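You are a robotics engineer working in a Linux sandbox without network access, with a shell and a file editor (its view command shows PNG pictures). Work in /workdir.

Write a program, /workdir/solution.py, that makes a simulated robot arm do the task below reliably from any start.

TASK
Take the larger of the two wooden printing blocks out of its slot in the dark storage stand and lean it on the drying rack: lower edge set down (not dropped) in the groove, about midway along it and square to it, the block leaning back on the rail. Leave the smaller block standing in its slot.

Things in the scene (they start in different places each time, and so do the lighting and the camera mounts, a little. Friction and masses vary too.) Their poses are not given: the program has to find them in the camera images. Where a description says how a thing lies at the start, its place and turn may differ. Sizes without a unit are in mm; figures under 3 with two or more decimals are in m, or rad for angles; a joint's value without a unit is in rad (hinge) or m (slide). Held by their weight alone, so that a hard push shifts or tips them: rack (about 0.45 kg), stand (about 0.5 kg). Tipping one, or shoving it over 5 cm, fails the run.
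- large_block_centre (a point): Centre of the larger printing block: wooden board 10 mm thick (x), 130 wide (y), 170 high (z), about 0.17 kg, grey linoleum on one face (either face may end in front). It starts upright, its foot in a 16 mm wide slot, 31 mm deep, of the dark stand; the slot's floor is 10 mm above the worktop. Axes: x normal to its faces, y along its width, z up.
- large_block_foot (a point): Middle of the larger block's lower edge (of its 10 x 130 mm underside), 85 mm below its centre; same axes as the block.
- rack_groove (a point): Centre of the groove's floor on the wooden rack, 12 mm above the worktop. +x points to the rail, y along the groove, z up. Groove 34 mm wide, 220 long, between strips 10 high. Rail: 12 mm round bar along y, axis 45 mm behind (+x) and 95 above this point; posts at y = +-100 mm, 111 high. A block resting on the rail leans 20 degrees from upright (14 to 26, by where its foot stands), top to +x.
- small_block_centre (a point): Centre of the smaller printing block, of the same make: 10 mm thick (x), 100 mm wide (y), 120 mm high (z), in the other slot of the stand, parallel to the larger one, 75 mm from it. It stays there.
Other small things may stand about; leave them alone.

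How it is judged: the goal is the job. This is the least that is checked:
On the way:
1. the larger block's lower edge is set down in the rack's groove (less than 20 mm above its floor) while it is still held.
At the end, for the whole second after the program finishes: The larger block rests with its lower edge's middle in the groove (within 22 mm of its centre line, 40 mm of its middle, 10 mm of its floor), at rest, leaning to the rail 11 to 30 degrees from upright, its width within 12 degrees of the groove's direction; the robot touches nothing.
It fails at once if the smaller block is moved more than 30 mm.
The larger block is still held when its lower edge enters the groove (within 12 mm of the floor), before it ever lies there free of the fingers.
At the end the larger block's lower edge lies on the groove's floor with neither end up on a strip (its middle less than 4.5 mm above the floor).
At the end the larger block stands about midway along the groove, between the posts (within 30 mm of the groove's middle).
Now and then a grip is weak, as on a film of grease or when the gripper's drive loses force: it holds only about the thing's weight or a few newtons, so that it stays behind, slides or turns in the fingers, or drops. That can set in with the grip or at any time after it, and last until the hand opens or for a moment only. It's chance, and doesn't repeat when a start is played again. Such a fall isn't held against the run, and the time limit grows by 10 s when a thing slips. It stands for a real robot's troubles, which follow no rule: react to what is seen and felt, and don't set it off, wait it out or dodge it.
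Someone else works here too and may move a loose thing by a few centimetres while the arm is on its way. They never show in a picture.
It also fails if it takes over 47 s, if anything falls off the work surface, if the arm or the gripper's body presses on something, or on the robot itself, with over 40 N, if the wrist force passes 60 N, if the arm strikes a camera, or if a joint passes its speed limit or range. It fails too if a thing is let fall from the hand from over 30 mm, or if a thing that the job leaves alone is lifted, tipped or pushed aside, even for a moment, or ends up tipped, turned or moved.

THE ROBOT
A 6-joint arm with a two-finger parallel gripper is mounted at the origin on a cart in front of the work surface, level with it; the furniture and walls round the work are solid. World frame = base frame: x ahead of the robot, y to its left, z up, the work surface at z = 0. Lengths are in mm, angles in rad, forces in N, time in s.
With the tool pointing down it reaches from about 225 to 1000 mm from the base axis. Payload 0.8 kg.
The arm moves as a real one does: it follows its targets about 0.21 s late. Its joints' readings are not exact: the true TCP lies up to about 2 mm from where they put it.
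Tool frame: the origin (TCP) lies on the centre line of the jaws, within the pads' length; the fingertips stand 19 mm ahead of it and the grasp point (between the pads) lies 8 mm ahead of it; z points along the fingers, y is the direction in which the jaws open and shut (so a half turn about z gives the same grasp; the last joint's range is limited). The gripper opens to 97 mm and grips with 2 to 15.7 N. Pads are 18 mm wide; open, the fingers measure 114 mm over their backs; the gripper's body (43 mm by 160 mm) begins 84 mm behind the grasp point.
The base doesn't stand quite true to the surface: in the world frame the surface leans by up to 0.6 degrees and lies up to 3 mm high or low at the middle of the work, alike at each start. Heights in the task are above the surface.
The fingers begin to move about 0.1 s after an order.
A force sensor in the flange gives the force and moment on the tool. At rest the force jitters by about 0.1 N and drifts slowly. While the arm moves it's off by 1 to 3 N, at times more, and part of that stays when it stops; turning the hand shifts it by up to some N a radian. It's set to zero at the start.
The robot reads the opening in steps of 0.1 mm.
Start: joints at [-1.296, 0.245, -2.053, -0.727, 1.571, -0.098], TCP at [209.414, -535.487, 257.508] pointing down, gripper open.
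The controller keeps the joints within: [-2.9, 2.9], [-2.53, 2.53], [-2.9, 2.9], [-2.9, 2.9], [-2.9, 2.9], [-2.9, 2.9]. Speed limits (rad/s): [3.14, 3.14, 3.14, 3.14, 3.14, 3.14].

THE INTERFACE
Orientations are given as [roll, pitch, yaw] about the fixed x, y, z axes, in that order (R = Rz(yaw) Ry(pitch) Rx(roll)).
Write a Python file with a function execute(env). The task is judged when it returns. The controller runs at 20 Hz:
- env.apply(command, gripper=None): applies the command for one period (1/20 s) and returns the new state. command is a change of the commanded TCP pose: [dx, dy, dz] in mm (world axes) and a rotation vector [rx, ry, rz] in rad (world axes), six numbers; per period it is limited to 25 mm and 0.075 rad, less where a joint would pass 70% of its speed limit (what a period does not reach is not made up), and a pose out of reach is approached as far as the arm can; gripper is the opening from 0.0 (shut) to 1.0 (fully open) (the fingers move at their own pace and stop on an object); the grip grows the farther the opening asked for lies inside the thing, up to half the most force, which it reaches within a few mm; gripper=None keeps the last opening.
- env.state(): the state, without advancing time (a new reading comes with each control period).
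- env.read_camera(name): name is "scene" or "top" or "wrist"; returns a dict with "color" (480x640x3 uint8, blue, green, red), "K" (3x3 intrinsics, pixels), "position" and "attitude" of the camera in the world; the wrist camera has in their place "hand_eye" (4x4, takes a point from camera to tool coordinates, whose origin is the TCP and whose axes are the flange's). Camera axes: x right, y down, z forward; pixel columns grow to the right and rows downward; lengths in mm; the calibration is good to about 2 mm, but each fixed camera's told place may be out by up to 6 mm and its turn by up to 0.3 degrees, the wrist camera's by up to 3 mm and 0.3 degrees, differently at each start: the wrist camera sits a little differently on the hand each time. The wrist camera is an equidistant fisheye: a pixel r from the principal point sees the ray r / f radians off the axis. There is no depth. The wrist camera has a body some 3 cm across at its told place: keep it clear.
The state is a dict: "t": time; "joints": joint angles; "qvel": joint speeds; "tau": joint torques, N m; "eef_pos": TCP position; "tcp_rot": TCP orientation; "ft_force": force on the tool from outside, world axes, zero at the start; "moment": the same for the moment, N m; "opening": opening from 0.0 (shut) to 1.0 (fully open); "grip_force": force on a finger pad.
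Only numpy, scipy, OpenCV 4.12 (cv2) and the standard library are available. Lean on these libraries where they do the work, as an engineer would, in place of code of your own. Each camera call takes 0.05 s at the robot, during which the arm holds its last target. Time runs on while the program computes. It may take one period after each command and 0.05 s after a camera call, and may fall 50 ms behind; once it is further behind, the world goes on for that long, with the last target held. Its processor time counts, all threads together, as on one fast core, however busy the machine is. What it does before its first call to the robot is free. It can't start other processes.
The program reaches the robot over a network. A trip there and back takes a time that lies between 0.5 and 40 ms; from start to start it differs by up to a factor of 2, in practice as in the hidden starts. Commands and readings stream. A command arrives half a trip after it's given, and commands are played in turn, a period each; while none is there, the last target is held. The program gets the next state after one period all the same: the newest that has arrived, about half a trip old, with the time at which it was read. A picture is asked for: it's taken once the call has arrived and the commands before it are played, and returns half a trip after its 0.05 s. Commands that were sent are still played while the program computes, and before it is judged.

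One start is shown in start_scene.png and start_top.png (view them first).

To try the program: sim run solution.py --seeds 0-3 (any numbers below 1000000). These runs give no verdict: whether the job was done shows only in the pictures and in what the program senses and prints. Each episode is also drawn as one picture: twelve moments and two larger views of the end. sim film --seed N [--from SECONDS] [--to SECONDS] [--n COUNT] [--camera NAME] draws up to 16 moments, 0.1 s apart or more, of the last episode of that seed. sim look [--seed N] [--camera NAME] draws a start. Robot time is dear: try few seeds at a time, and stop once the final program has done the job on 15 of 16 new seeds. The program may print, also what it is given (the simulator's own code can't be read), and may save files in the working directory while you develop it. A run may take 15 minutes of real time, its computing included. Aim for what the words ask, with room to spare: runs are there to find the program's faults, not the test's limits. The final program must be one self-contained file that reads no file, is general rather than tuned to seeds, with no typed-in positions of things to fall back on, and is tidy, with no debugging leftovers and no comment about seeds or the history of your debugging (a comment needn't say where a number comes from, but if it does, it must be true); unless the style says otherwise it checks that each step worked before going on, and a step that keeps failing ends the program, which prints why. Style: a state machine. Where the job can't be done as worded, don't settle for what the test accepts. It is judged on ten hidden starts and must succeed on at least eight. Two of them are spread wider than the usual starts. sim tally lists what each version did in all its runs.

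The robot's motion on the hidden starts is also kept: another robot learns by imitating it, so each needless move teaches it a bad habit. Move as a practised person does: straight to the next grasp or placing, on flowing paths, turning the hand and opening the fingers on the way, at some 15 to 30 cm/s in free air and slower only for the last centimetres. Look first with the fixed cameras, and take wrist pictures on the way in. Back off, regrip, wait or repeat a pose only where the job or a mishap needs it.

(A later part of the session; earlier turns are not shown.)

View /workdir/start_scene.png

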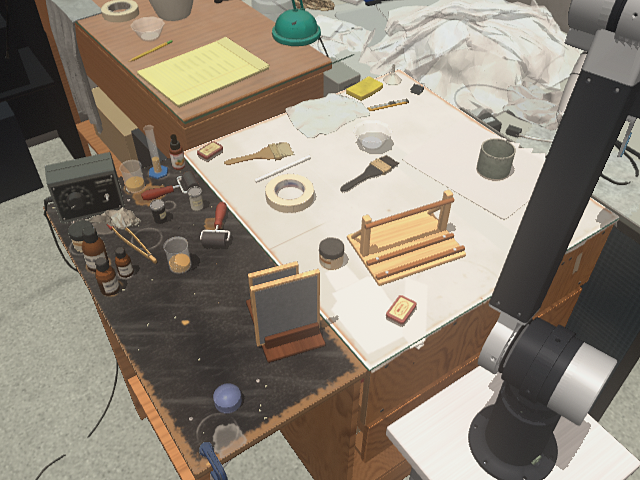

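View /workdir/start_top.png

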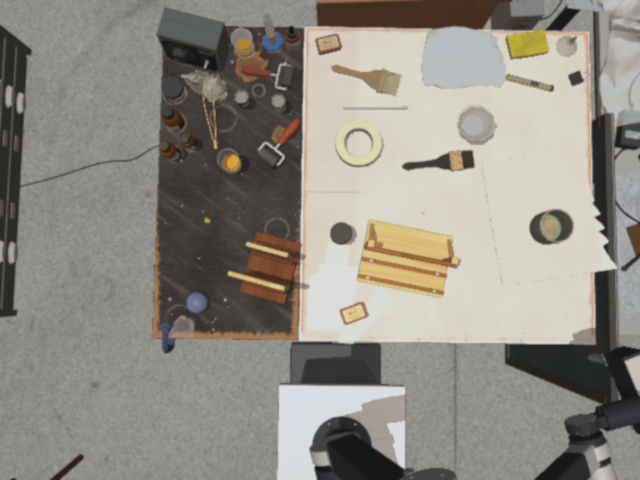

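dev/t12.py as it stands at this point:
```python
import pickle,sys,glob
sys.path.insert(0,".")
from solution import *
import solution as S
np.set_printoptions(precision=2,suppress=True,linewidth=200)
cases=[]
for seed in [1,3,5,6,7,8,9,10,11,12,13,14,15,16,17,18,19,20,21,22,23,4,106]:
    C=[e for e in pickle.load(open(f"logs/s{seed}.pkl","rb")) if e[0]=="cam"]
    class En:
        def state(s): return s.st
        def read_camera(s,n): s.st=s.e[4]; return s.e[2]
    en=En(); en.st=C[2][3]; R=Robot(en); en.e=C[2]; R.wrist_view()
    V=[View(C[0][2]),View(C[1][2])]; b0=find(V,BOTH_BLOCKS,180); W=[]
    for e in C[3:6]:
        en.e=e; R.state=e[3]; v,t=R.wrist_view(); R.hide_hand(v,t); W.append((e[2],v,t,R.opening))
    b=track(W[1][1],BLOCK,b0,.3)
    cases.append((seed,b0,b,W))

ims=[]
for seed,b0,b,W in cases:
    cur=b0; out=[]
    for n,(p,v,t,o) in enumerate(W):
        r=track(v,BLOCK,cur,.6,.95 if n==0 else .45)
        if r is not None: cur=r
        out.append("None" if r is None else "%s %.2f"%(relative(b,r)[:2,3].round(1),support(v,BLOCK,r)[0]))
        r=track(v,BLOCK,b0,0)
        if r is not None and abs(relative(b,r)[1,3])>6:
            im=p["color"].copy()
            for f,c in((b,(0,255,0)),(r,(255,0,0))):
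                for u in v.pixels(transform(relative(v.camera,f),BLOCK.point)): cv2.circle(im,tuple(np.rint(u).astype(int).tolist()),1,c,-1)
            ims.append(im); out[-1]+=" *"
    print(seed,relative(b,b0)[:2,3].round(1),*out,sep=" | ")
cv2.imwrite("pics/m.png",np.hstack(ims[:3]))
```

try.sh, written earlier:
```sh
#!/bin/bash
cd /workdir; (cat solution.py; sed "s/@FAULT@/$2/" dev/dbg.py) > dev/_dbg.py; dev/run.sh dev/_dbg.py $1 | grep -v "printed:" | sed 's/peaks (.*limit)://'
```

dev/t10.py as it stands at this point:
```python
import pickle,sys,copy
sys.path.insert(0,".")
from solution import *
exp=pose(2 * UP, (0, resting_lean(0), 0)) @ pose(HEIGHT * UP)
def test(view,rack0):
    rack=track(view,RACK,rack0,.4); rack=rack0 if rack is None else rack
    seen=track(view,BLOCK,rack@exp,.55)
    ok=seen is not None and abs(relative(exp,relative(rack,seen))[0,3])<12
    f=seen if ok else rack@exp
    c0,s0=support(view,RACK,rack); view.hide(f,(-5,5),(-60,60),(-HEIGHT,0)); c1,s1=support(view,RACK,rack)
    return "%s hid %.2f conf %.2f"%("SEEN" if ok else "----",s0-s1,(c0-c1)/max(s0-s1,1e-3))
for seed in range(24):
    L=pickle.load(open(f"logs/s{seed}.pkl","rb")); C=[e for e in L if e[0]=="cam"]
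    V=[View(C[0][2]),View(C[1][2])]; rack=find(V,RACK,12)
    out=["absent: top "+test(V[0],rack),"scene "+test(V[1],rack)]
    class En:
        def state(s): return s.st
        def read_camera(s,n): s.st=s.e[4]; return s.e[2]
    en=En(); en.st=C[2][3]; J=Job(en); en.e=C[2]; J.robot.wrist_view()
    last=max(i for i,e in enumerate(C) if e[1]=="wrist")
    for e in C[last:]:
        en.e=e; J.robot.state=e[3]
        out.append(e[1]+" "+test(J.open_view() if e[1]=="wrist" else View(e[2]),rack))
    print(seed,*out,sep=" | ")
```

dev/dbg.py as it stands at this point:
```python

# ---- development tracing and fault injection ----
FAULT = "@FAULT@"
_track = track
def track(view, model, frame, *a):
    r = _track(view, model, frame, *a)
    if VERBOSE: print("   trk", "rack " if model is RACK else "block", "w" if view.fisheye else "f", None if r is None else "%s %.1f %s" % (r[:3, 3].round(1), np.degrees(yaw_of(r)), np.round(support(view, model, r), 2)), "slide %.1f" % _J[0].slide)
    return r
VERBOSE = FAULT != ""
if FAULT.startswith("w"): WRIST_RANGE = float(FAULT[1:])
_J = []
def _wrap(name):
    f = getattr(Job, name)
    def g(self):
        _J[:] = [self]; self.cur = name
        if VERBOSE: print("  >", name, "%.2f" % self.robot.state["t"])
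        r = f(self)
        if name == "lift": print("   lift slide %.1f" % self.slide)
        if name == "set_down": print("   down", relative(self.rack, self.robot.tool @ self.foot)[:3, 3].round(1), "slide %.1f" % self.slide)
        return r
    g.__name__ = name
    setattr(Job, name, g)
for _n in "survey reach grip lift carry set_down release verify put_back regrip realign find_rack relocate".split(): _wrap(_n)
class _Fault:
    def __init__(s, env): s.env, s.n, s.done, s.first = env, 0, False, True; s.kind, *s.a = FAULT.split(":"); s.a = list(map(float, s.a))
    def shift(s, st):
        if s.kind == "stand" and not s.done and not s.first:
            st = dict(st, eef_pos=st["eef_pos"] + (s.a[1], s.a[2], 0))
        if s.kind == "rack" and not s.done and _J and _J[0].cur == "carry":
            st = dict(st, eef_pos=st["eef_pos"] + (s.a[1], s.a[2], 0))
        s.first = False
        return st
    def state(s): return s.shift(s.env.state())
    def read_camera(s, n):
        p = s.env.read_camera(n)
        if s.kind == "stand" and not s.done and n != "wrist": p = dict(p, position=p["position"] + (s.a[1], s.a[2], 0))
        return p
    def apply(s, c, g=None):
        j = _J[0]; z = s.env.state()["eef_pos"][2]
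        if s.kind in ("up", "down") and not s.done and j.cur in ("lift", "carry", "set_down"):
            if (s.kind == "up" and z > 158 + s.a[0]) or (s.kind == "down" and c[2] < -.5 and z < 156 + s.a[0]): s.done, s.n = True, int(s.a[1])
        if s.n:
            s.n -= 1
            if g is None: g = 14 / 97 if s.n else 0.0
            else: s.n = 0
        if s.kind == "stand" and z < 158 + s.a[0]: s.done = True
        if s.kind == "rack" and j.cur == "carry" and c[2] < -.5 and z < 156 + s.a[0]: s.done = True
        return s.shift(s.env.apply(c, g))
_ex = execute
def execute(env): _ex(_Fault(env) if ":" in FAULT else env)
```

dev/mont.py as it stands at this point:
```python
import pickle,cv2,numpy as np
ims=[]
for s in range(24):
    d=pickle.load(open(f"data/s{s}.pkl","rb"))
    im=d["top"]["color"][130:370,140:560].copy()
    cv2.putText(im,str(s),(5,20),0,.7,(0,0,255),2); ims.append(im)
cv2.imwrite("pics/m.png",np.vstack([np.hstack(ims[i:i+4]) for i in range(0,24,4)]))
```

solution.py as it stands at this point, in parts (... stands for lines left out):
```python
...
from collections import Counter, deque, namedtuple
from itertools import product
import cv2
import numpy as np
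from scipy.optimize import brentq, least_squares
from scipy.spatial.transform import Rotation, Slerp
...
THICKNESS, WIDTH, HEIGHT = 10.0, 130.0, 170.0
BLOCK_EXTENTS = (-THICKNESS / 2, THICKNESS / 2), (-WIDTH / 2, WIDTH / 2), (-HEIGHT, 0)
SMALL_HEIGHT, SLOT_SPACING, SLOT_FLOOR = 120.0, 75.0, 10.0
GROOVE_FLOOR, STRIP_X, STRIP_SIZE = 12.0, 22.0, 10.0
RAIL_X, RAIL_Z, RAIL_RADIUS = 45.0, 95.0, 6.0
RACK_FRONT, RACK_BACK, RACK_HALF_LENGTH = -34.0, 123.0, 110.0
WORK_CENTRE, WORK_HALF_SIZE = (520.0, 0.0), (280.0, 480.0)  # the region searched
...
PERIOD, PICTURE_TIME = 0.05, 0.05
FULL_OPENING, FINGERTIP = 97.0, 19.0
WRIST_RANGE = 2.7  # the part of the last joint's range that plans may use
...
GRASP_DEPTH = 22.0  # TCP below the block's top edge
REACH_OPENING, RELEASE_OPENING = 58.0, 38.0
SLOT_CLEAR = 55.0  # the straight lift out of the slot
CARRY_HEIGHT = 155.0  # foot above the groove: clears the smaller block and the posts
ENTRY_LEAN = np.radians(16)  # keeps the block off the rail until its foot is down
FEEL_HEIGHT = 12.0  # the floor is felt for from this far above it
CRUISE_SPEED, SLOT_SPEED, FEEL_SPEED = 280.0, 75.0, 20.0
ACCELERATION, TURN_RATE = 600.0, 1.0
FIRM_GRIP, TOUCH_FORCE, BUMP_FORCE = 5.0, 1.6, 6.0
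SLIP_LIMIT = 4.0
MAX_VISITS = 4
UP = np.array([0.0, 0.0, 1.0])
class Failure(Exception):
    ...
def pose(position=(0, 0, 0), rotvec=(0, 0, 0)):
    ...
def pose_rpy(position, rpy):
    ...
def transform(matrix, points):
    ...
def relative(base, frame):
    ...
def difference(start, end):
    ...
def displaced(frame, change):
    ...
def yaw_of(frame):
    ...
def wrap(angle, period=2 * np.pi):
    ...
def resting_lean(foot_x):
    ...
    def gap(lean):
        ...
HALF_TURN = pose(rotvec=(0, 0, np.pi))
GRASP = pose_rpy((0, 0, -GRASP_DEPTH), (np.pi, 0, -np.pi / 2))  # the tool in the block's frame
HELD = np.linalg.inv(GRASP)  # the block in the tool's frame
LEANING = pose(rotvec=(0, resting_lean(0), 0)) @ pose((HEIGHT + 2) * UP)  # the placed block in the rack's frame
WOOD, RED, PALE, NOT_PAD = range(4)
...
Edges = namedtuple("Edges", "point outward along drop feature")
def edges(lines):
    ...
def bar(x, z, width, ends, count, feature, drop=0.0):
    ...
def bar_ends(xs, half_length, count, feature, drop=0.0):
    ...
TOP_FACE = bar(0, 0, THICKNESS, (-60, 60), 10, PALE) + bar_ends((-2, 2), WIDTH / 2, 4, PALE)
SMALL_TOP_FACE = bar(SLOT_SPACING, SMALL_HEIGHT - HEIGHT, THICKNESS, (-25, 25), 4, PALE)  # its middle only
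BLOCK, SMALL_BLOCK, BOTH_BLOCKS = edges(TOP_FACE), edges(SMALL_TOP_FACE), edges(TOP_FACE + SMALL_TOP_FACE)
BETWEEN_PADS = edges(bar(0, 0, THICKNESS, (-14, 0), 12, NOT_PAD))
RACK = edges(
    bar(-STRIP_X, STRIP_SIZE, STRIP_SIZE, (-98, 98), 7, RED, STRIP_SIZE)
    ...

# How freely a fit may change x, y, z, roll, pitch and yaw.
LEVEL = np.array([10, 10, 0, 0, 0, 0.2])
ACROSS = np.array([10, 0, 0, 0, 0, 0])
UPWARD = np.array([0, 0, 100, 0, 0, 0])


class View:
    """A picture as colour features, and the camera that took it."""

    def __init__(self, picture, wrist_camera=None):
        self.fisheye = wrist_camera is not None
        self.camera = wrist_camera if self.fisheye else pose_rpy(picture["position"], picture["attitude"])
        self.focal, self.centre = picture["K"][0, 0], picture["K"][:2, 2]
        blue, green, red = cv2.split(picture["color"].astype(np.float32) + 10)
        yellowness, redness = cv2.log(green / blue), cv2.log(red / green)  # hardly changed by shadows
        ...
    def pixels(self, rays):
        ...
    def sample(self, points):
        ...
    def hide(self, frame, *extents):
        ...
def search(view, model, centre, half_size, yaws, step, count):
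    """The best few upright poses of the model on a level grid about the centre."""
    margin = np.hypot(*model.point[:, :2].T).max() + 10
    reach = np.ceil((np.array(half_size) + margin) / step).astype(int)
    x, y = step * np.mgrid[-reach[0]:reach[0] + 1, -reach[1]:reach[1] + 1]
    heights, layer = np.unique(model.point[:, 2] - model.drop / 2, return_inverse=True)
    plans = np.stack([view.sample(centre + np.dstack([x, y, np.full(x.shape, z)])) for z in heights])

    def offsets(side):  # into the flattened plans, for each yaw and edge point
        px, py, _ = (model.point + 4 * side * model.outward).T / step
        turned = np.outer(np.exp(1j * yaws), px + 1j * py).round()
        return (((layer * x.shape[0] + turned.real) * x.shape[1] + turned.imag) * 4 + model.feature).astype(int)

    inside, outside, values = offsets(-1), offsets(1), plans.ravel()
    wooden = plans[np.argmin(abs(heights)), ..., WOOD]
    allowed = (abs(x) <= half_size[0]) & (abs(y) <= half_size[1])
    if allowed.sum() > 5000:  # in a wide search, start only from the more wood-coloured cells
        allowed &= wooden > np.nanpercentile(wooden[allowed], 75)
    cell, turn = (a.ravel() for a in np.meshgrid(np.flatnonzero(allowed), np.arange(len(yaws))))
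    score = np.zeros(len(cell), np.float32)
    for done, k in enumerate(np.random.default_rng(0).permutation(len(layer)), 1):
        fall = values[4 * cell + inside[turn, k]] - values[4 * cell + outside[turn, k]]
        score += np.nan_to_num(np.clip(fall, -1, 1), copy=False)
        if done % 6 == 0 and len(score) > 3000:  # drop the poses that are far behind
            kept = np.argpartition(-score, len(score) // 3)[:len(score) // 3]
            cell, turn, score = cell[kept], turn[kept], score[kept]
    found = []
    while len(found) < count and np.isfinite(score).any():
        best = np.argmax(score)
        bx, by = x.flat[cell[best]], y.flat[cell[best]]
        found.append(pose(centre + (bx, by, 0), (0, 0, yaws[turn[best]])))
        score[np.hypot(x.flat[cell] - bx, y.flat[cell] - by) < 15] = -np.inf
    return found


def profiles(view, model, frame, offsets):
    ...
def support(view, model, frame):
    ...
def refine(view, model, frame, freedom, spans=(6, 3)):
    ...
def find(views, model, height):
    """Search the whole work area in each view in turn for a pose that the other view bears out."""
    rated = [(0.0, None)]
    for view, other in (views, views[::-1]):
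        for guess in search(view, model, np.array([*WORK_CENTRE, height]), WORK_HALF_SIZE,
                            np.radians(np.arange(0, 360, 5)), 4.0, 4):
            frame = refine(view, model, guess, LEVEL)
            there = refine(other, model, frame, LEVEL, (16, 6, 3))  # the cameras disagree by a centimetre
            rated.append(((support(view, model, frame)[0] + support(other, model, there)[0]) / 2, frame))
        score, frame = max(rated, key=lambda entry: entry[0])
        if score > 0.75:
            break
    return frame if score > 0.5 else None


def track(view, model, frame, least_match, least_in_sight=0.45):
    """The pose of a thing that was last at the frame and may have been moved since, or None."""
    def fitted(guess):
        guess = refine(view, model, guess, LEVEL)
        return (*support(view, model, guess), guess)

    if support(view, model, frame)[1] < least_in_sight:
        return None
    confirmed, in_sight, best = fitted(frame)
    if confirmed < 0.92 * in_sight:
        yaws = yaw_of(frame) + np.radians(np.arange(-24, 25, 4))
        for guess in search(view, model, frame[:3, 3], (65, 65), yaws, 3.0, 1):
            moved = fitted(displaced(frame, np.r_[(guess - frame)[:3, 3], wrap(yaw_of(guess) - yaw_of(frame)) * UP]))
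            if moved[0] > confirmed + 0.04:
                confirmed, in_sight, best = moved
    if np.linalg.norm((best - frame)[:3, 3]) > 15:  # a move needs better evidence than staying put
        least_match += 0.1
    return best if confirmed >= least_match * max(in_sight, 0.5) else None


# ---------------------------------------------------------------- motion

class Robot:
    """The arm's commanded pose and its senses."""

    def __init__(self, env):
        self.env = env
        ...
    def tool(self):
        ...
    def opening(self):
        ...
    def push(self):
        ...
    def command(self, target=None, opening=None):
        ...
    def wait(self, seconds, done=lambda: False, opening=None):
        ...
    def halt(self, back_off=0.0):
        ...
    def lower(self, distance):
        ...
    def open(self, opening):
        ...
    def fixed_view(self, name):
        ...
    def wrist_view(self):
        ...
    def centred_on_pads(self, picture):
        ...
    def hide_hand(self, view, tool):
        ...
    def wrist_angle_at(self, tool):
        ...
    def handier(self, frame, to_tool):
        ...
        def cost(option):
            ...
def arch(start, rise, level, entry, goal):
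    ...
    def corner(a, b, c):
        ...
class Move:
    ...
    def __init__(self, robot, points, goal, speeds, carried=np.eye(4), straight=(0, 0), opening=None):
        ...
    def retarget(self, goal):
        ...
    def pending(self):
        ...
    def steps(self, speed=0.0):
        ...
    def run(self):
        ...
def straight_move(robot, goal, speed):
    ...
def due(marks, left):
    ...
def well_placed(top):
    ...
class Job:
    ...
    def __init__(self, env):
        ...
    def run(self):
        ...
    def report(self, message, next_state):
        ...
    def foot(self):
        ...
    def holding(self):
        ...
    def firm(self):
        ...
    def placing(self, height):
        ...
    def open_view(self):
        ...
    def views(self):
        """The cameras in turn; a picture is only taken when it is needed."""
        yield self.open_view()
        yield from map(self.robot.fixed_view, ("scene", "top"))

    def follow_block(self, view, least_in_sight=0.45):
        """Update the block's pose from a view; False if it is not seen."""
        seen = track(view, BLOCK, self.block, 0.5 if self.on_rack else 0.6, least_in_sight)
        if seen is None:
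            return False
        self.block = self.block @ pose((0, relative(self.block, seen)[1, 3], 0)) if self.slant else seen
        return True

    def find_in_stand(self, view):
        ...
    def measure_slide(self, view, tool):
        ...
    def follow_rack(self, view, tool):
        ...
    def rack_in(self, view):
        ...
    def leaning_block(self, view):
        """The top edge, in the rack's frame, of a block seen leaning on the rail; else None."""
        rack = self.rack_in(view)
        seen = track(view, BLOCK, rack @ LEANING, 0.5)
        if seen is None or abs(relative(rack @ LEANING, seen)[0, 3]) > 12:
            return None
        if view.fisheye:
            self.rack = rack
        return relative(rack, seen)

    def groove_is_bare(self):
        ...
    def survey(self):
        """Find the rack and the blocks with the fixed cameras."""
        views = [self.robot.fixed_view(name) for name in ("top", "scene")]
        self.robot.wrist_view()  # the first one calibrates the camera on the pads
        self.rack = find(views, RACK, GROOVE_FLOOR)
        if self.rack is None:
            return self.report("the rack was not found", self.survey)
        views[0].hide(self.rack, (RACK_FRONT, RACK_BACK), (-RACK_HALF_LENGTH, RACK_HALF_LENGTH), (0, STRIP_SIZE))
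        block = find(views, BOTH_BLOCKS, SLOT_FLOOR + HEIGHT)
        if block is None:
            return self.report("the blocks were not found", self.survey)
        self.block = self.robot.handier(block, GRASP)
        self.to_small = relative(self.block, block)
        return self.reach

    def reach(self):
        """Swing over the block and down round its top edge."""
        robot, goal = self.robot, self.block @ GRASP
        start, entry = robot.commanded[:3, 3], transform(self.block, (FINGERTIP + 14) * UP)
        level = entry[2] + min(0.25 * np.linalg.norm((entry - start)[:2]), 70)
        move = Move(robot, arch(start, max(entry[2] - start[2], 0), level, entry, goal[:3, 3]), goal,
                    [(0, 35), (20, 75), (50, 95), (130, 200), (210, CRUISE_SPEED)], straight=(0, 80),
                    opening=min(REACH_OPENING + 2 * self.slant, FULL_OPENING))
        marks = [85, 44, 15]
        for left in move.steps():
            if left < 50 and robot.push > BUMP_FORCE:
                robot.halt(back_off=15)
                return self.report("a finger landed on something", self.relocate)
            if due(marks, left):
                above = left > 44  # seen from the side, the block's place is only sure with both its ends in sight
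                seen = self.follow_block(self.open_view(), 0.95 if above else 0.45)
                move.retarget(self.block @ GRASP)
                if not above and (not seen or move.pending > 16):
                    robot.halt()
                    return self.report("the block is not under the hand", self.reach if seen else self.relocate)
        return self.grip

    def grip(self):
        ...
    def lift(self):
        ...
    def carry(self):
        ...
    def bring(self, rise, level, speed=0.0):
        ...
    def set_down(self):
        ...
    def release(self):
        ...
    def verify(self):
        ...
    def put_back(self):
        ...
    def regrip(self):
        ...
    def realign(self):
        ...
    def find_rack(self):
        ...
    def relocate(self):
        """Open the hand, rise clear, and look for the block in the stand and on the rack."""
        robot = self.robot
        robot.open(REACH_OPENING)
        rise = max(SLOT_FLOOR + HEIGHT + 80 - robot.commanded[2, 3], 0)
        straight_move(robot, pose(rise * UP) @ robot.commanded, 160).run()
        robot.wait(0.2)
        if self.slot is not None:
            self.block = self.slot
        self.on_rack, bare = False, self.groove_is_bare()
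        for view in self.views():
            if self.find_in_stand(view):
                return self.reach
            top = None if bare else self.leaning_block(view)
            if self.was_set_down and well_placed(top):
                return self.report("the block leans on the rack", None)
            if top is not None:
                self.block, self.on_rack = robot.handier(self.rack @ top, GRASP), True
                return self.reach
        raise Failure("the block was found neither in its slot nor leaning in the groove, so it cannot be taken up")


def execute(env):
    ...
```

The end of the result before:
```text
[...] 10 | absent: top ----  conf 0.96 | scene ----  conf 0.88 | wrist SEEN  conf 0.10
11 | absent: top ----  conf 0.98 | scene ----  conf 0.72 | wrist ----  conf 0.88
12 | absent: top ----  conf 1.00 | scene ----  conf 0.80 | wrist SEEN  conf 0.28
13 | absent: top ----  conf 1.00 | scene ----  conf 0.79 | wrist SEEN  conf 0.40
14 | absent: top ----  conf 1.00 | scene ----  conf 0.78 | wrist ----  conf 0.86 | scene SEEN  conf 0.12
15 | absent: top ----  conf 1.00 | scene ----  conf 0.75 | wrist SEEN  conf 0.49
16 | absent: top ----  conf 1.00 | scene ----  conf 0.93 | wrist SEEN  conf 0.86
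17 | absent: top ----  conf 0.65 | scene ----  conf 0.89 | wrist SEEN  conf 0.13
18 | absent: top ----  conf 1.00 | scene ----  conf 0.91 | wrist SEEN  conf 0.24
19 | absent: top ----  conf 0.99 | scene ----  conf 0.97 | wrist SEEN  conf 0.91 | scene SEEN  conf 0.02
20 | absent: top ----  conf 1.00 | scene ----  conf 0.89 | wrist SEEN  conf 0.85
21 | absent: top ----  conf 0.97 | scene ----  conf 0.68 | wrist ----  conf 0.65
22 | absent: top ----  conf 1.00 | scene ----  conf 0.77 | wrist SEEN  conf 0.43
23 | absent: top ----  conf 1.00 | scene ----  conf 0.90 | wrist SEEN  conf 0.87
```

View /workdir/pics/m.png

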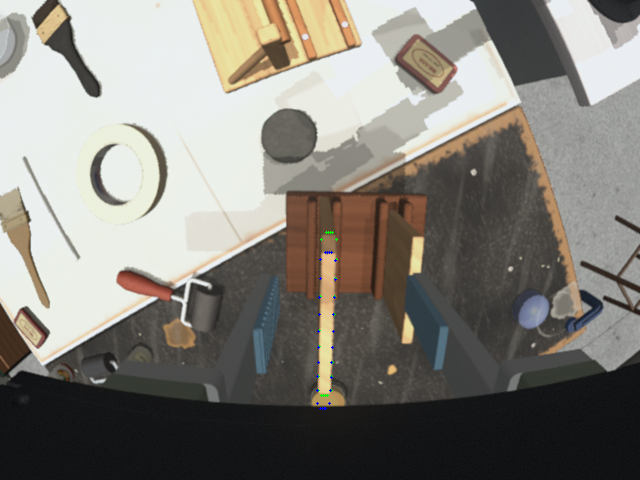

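```bash
cd /workdir; python3 - <<'E'
s=open("solution.py").read()
def rep(a,b):
    global s
    assert s.count(a)==1,a
    s=s.replace(a,b)
def between(a,b,new):
    global s
    i=s.index(a); j=s.index(b,i)
    s=s[:i]+new+s[j:]
rep('"""The best few upright poses of the model on a level grid about the centre."""','"""The best few poses of the model on a grid in the x-y plane of the frame `centre`."""')
rep("view.sample(centre + np.dstack([x, y, np.full(x.shape, z)]))","view.sample(transform(centre, np.dstack([x, y, np.full(x.shape, z)])))")
rep("found.append(pose(centre + (bx, by, 0), (0, 0, yaws[turn[best]])))","found.append(centre @ pose((bx, by, 0), yaws[turn[best]] * UP))")
rep("np.array([*WORK_CENTRE, height])","pose((*WORK_CENTRE, height))")
between("def track(","# ---------------------------------------------------------------- motion",'''def track(view, model, frame, least_match, least_in_sight=0.45, leeway=ANYWHERE_NEAR):
    """The pose of a thing that was last at the frame and may have been moved since, or None."""
    def fitted(guess):
        guess = refine(view, model, guess, LEVEL)
        return (*support(view, model, guess), guess)

    if support(view, model, frame)[1] < least_in_sight:
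        return None
    confirmed, in_sight, best = fitted(frame)
    if confirmed < 0.92 * in_sight:
        yaws = np.radians(np.arange(-leeway[2], leeway[2] + 1, 4))
        moved = fitted(search(view, model, frame, leeway[:2], yaws, 3.0, 1)[0])
        if moved[0] > confirmed + 0.04:
            confirmed, in_sight, best = moved
    if np.linalg.norm((best - frame)[:3, 3]) > 15:  # a move needs better evidence than staying put
        least_match += 0.1
    return best if confirmed >= least_match * max(in_sight, 0.5) else None


''')
rep('''

class View:''','''
# How far a tracked thing is looked for: across, along, and turned (degrees).
ANYWHERE_NEAR, ALONG_RAIL = (65, 65, 24), (7, 65, 4)


class View:''')
rep('''        seen = track(view, BLOCK, self.block, 0.5 if self.on_rack else 0.6, least_in_sight)
''','''        least_match, leeway = (0.45, ALONG_RAIL) if self.on_rack else (0.6, ANYWHERE_NEAR)
        seen = track(view, BLOCK, self.block, least_match, least_in_sight, leeway)
''')
rep('''        seen = track(view, BLOCK, rack @ LEANING, 0.5)
        if seen is None or abs(relative(rack @ LEANING, seen)[0, 3]) > 12:''','''        seen = track(view, BLOCK, rack @ LEANING, 0.45, leeway=ALONG_RAIL)
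        if seen is None:''')
open("solution.py","w").write(s)
t=open("dev/t10.py").read()
t=t.replace("seen=track(view,BLOCK,rack@exp,.55)","seen=track(view,BLOCK,rack@exp,.45,leeway=ALONG_RAIL); q=0 if seen is None else support(view,BLOCK,seen)[0]").replace('"SEEN" if ok else','"SEEN %.2f y%.0f"%(q,relative(rack,seen)[1,3]) if ok else')
open("dev/t10.py","w").write(t)
d=open("dev/dbg.py").read().replace("frame, *a):","frame, *a, **k):").replace("frame, *a)\n","frame, *a, **k)\n"); open("dev/dbg.py","w").write(d)
E
python3 dev/t10.py | sed 's/hid 0...//g'; python3 dev/t12.py | tail -4
```

```text
0 | absent: top ----  conf 0.99 | scene ----  conf 0.78 | wrist ----  conf 0.63 | scene SEEN 0.82 y5  conf -0.05
1 | absent: top ----  conf 1.00 | scene ----  conf 0.88 | wrist SEEN 0.82 y-1  conf 0.87
2 | absent: top SEEN 0.45 y-9  conf 0.97 | scene ----  conf 0.87 | wrist SEEN 0.83 y-0  conf -0.02
3 | absent: top ----  conf 1.00 | scene ----  conf 0.71 | wrist SEEN 0.56 y-1  conf 0.85
4 | absent: top ----  conf 1.00 | scene ----  conf 0.70 | wrist SEEN 0.63 y-6  conf 0.38 | scene SEEN 0.84 y4  conf 0.07
5 | absent: top SEEN 0.60 y-22  conf 1.00 | scene ----  conf 0.69 | wrist ----  conf 0.51 | scene ----  conf 0.71 | top ----  conf 0.24
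6 | absent: top SEEN 0.57 y-1  conf 0.99 | scene ----  conf 0.72 | wrist SEEN 0.54 y0  conf 0.84 | scene SEEN 0.88 y2  conf 0.01
7 | absent: top ----  conf 1.00 | scene ----  conf 0.97 | wrist SEEN 0.79 y0  conf 0.84 | scene SEEN 0.86 y3  conf -0.00
8 | absent: top ----  conf 1.00 | scene ----  conf 0.81 | wrist SEEN 0.77 y0  conf 0.85 | scene ----  conf -0.04
9 | absent: top ----  conf 0.92 | scene ----  conf 0.89 | wrist SEEN 0.80 y-0  conf 0.42 | scene SEEN 0.97 y6  conf 0.15
10 | absent: top SEEN 0.57 y37  conf 1.00 | scene ----  conf 0.88 | wrist SEEN 0.60 y-1  conf 0.10
11 | absent: top ----  conf 0.98 | scene ----  conf 0.72 | wrist SEEN 0.48 y1  conf 0.88
12 | absent: top ----  conf 1.00 | scene ----  conf 0.80 | wrist SEEN 0.88 y-0  conf 0.28
13 | absent: top SEEN 0.53 y-6  conf 1.00 | scene ----  conf 0.79 | wrist SEEN 0.80 y-3  conf 0.39
14 | absent: top ----  conf 1.00 | scene ----  conf 0.78 | wrist ----  conf 0.86 | scene SEEN 0.63 y3  conf 0.06
15 | absent: top ----  conf 1.00 | scene ----  conf 0.75 | wrist SEEN 0.65 y-3  conf 0.49
16 | absent: top ----  conf 1.00 | scene ----  conf 0.93 | wrist SEEN 0.68 y-3  conf 0.86
17 | absent: top ----  conf 0.65 | scene ----  conf 0.89 | wrist SEEN 0.83 y-1  conf 0.13
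18 | absent: top SEEN 0.50 y-8  conf 1.00 | scene ----  conf 0.91 | wrist SEEN 0.71 y-1  conf 0.25
19 | absent: top ----  conf 0.99 | scene ----  conf 0.97 | wrist ----  conf 0.87 | scene SEEN 0.59 y1  conf 0.02
20 | absent: top ----  conf 1.00 | scene ----  conf 0.89 | wrist SEEN 0.85 y-22  conf 0.85
21 | absent: top ----  conf 0.97 | scene ----  conf 0.68 | wrist SEEN 0.64 y-23  conf 0.67
22 | absent: top ----  conf 1.00 | scene ----  conf 0.77 | wrist SEEN 0.66 y-4  conf 0.43
23 | absent: top ----  conf 1.00 | scene ----  conf 0.90 | wrist SEEN 0.89 y-1  conf 0.87
22 | [ 1.9 -1.2] | None | [-0. -0.] 1.00 | [-0.1 -2.9] 0.86
23 | [-0.8  1.3] | [-0.1 -4.1] 0.96 | [ 0.1 -4. ] 1.00 | [-0.9 -4. ] 1.00
4 | [6.5 0.7] | [ -0.3 -13.8] 0.93 * | [-0.  -0.3] 0.99 | [-0.1 -0.9] 0.86
106 | [2.8 2. ] | [-1.3 -1.3] 0.75 | [-0.1  0.1] 0.95 | [-0.1 -0.4] 0.76
```

```bash
cd /workdir; python3 - <<'E'
s=open("solution.py").read()
def rep(a,b):
    global s
    assert s.count(a)==1,a
    s=s.replace(a,b)
def between(a,b,new):
    global s
    i=s.index(a); j=s.index(b,i)
    s=s[:i]+new+s[j:]
rep('''        """The cameras in turn; a picture is only taken when it is needed."""
        yield self.open_view()
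        yield from map(self.robot.fixed_view, ("scene", "top"))
''','''        """The wrist camera's view, then, only if it is needed, the scene camera's."""
        yield self.open_view()
        yield self.robot.fixed_view("scene")

    def find_blocks(self, views):
        """Search the whole work area for the two blocks; False if they are not found."""
        block = find(views, BOTH_BLOCKS, SLOT_FLOOR + HEIGHT)
        if block is not None:
            self.block = self.robot.handier(block, GRASP)
            self.to_small = relative(self.block, block)
        return block is not None
''')
between("        block = find(views, BOTH_BLOCKS, SLOT_FLOOR + HEIGHT)\n        if block is None:","    def reach(",'''        return self.reach if self.find_blocks(views) else self.report("the blocks were not found", self.survey)

''')
rep('''        raise Failure("the block was found''','''        if self.slot is None and self.find_blocks(list(self.views())):  # the first sighting was wrong
            return self.reach
        raise Failure("the block was found''')
rep("return frame if score > 0.5 else None","return frame if score > 0.35 else None  # a good fit in one view will do if the other is blocked")
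open("solution.py","w").write(s)
d=open("dev/dbg.py").read()
d+='''
if FAULT == "swap":
    _fb = Job.find_blocks
    def _swap(self, views):
        r = _fb(self, views); Job.find_blocks = _fb
        self.block = self.block @ self.to_small @ pose((72, 0, 0)) @ self.to_small; self.to_small = self.to_small @ HALF_TURN
        return r
    Job.find_blocks = _swap
'''
open("dev/dbg.py","w").write(d)
E
cat > dev/t13.py <<'E'
import pickle,sys
sys.path.insert(0,".")
from solution import *
def both(d,blank=None,f=lambda i:i):
    V=[View(dict(d[n],color=f(d[n]["color"])*(n!=blank))) for n in("top","scene")]
    k=find(V,RACK,12)
    if k is None: return None,None
    V[0].hide(k, (RACK_FRONT, RACK_BACK), (-RACK_HALF_LENGTH, RACK_HALF_LENGTH), (0, STRIP_SIZE)); return k,find(V,BOTH_BLOCKS,180)
for s in range(24):
    d=pickle.load(open(f"data/s{s}.pkl","rb")); r=both(d); o=[]
    for a in (("scene",),("top",),(None,lambda i:i*.55+40),(None,lambda i:np.clip(i*np.array([.85,1,1.12]),0,255))):
        o.append([None if x is None else round(float(np.linalg.norm((x-y)[:2,3]))) for x,y in zip(both(d,*a),r)])
    print(s,*o)
E
python3 dev/t13.py; dev/try.sh 106 swap; dev/try.sh 23 down:60:8
```

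```text
0 [0, 0] [10, 13] [0, 0] [0, 0]
1 [0, 0] [6, 7] [0, 0] [0, 0]
2 [0, 0] [13, 16] [0, 0] [0, 0]
3 [0, 0] [5, 5] [5, 0] [0, 0]
4 [0, 0] [8, 2] [8, 0] [0, 0]
5 [0, 0] [3, 8] [0, 0] [0, 0]
6 [0, 19] [8, 8] [0, 0] [0, 0]
7 [0, 0] [9, 10] [8, 1] [0, 0]
8 [0, 0] [12, 9] [0, 0] [0, 0]
9 [0, 0] [10, 10] [0, 0] [0, 0]
10 [0, 0] [3, 2] [0, 0] [0, 0]
11 [0, 0] [4, 3] [5, 0] [0, 0]
12 [0, 0] [7, 9] [7, 0] [0, 0]
13 [0, 0] [7, 7] [7, 0] [0, 0]
14 [0, 0] [3, 1] [0, 0] [0, 0]
15 [0, 0] [7, 8] [0, 0] [0, 0]
16 [0, 0] [10, 13] [0, 0] [0, 0]
17 [0, 0] [13, 7] [1, 0] [0, 0]
18 [0, 0] [9, 8] [0, 0] [0, 0]
19 [0, 0] [11, 10] [0, 0] [0, 0]
20 [0, 0] [3, 2] [1, 0] [0, 0]
21 [0, 0] [9, 7] [0, 0] [0, 0]
22 [0, 0] [12, 12] [0, 0] [0, 0]
23 [0, 0] [4, 8] [0, 0] [0, 0]
seed 106: ran (19.62 s, 0.33 s of it while the program computed)
   {'wrist_N': 13.19, 'joint_speed': 0.33}
      > survey 0.00
      > reach 0.22
       trk block w [ 550.1 -137.2  180. ] -15.3 [0.62 1.  ] slide 0.0
       trk block w None slide 0.0
    3.3 s: the block is not under the hand
      > relocate 3.32
       trk rack  f [466.4 177.7  12. ] -8.6 [0.84 1.  ] slide 0.0
       trk block w [ 555.  -126.7  180. ] -14.5 [0.62 1.  ] slide 0.0
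      > reach 4.28
       trk block w [ 556.3 -125.2  180. ] -14.8 [0.62 1.  ] slide 0.0
       trk block w [ 621.6 -157.   180. ] -15.5 [0.57 0.68] slide 0.0
       trk block w None slide 0.0
    5.7 s: the block is not under the hand
      > relocate 5.65
       trk rack  f [466.4 177.7  12. ] -8.6 [0.84 1.  ] slide 0.0
       trk block w None slide 0.0
       trk block f [ 624.3 -155.9  180. ] -17.3 [0.8 1. ] slide 0.0
      > reach 6.88
       trk block w [ 621.3 -157.   180. ] -15.3 [0.78 1.  ] slide 0.0
       trk block w [ 621.  -156.8  180. ] -15.2 [0.81 1.  ] slide 0.0
       trk block w [ 621.3 -156.9  180. ] -15.4 [0.79 0.86] slide 0.0
      > grip 8.41
      > lift 9.19
    9.8 s: the grip is slipping
       lift slide 6.6
      > put_back 9.78
      > regrip 10.93
       trk block w [ 605.2 -151.4  180. ] -18.0 [0.56 0.64] slide 6.6
      > grip 11.46
      > lift 11.94
       lift slide 0.0
      > carry 12.38
       trk rack  w None slide 0.0
       trk rack  w [465.  177.3  12. ] -9.3 [0.47 0.74] slide 0.0
       trk rack  w [464.7 176.8  12. ] -9.6 [0.53 0.71] slide 0.0
       trk rack  w [465.1 177.2  12. ] -10.2 [0.47 0.66] slide 0.0
      > set_down 15.24
       trk rack  w [465.3 177.1  12. ] -10.2 [0.37 0.56] slide 0.0
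       down [-2.7  0.1 -5. ] slide 0.0
      > release 17.02
      > verify 18.12
       trk rack  f [466.4 177.7  12. ] -8.6 [0.58 1.  ] slide 0.0
       trk rack  w [465.5 177.3  12. ] -9.8 [0.59 0.95] slide 0.0
       trk block w [518.6 167.8 175.4] -11.0 [0.83 1.  ] slide 0.0
    18.3 s: the block leans on the rack
seed 106 drawn, picture: /workdir/pics/film_73_106.png
1 run
seed 23: ran (12.52 s, 0.19 s of it while the program computed)
   {'wrist_N': 11.92, 'joint_speed': 0.25}; upsets: ['rack was moved 27 mm at 2.6 s']
      > survey 0.00
      > reach 0.24
       trk block w [660.3 199.  180. ] -0.7 [0.95 1.  ] slide 0.0
       trk block w [660.9 198.2 180. ] 0.2 [1. 1.] slide 0.0
       trk block w [660.3 198.6 180. ] -0.7 [0.86 0.86] slide 0.0
      > grip 4.98
      > lift 5.62
       lift slide 0.0
      > carry 6.21
       trk rack  w [536.6 -90.9  12. ] -8.7 [0.62 0.86] slide 0.0
       trk rack  w [537.6 -91.1  12. ] -8.7 [0.57 0.84] slide 0.0
       trk rack  w [537.6 -90.9  12. ] -8.9 [0.54 0.7 ] slide 0.0
       trk rack  w [537.9 -90.5  12. ] -9.3 [0.49 0.62] slide 17.1
      > set_down 8.99
       trk rack  w [537.6 -90.2  12. ] -9.5 [0.5 0.6] slide 17.1
       down [-5.2 -1.7 -3.8] slide 17.1
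      > release 9.93
      > verify 11.03
       trk rack  f [534.5 -93.2  12. ] -8.0 [0.54 1.  ] slide 17.1
       trk rack  w [537.5 -91.   12. ] -8.9 [0.58 0.94] slide 17.1
       trk block w [597.2 -94.9 173.4] -8.6 [0.91 1.  ] slide 17.1
    11.2 s: the block leans on the rack
seed 23 drawn, picture: /workdir/pics/film_74_23.png
1 run
```

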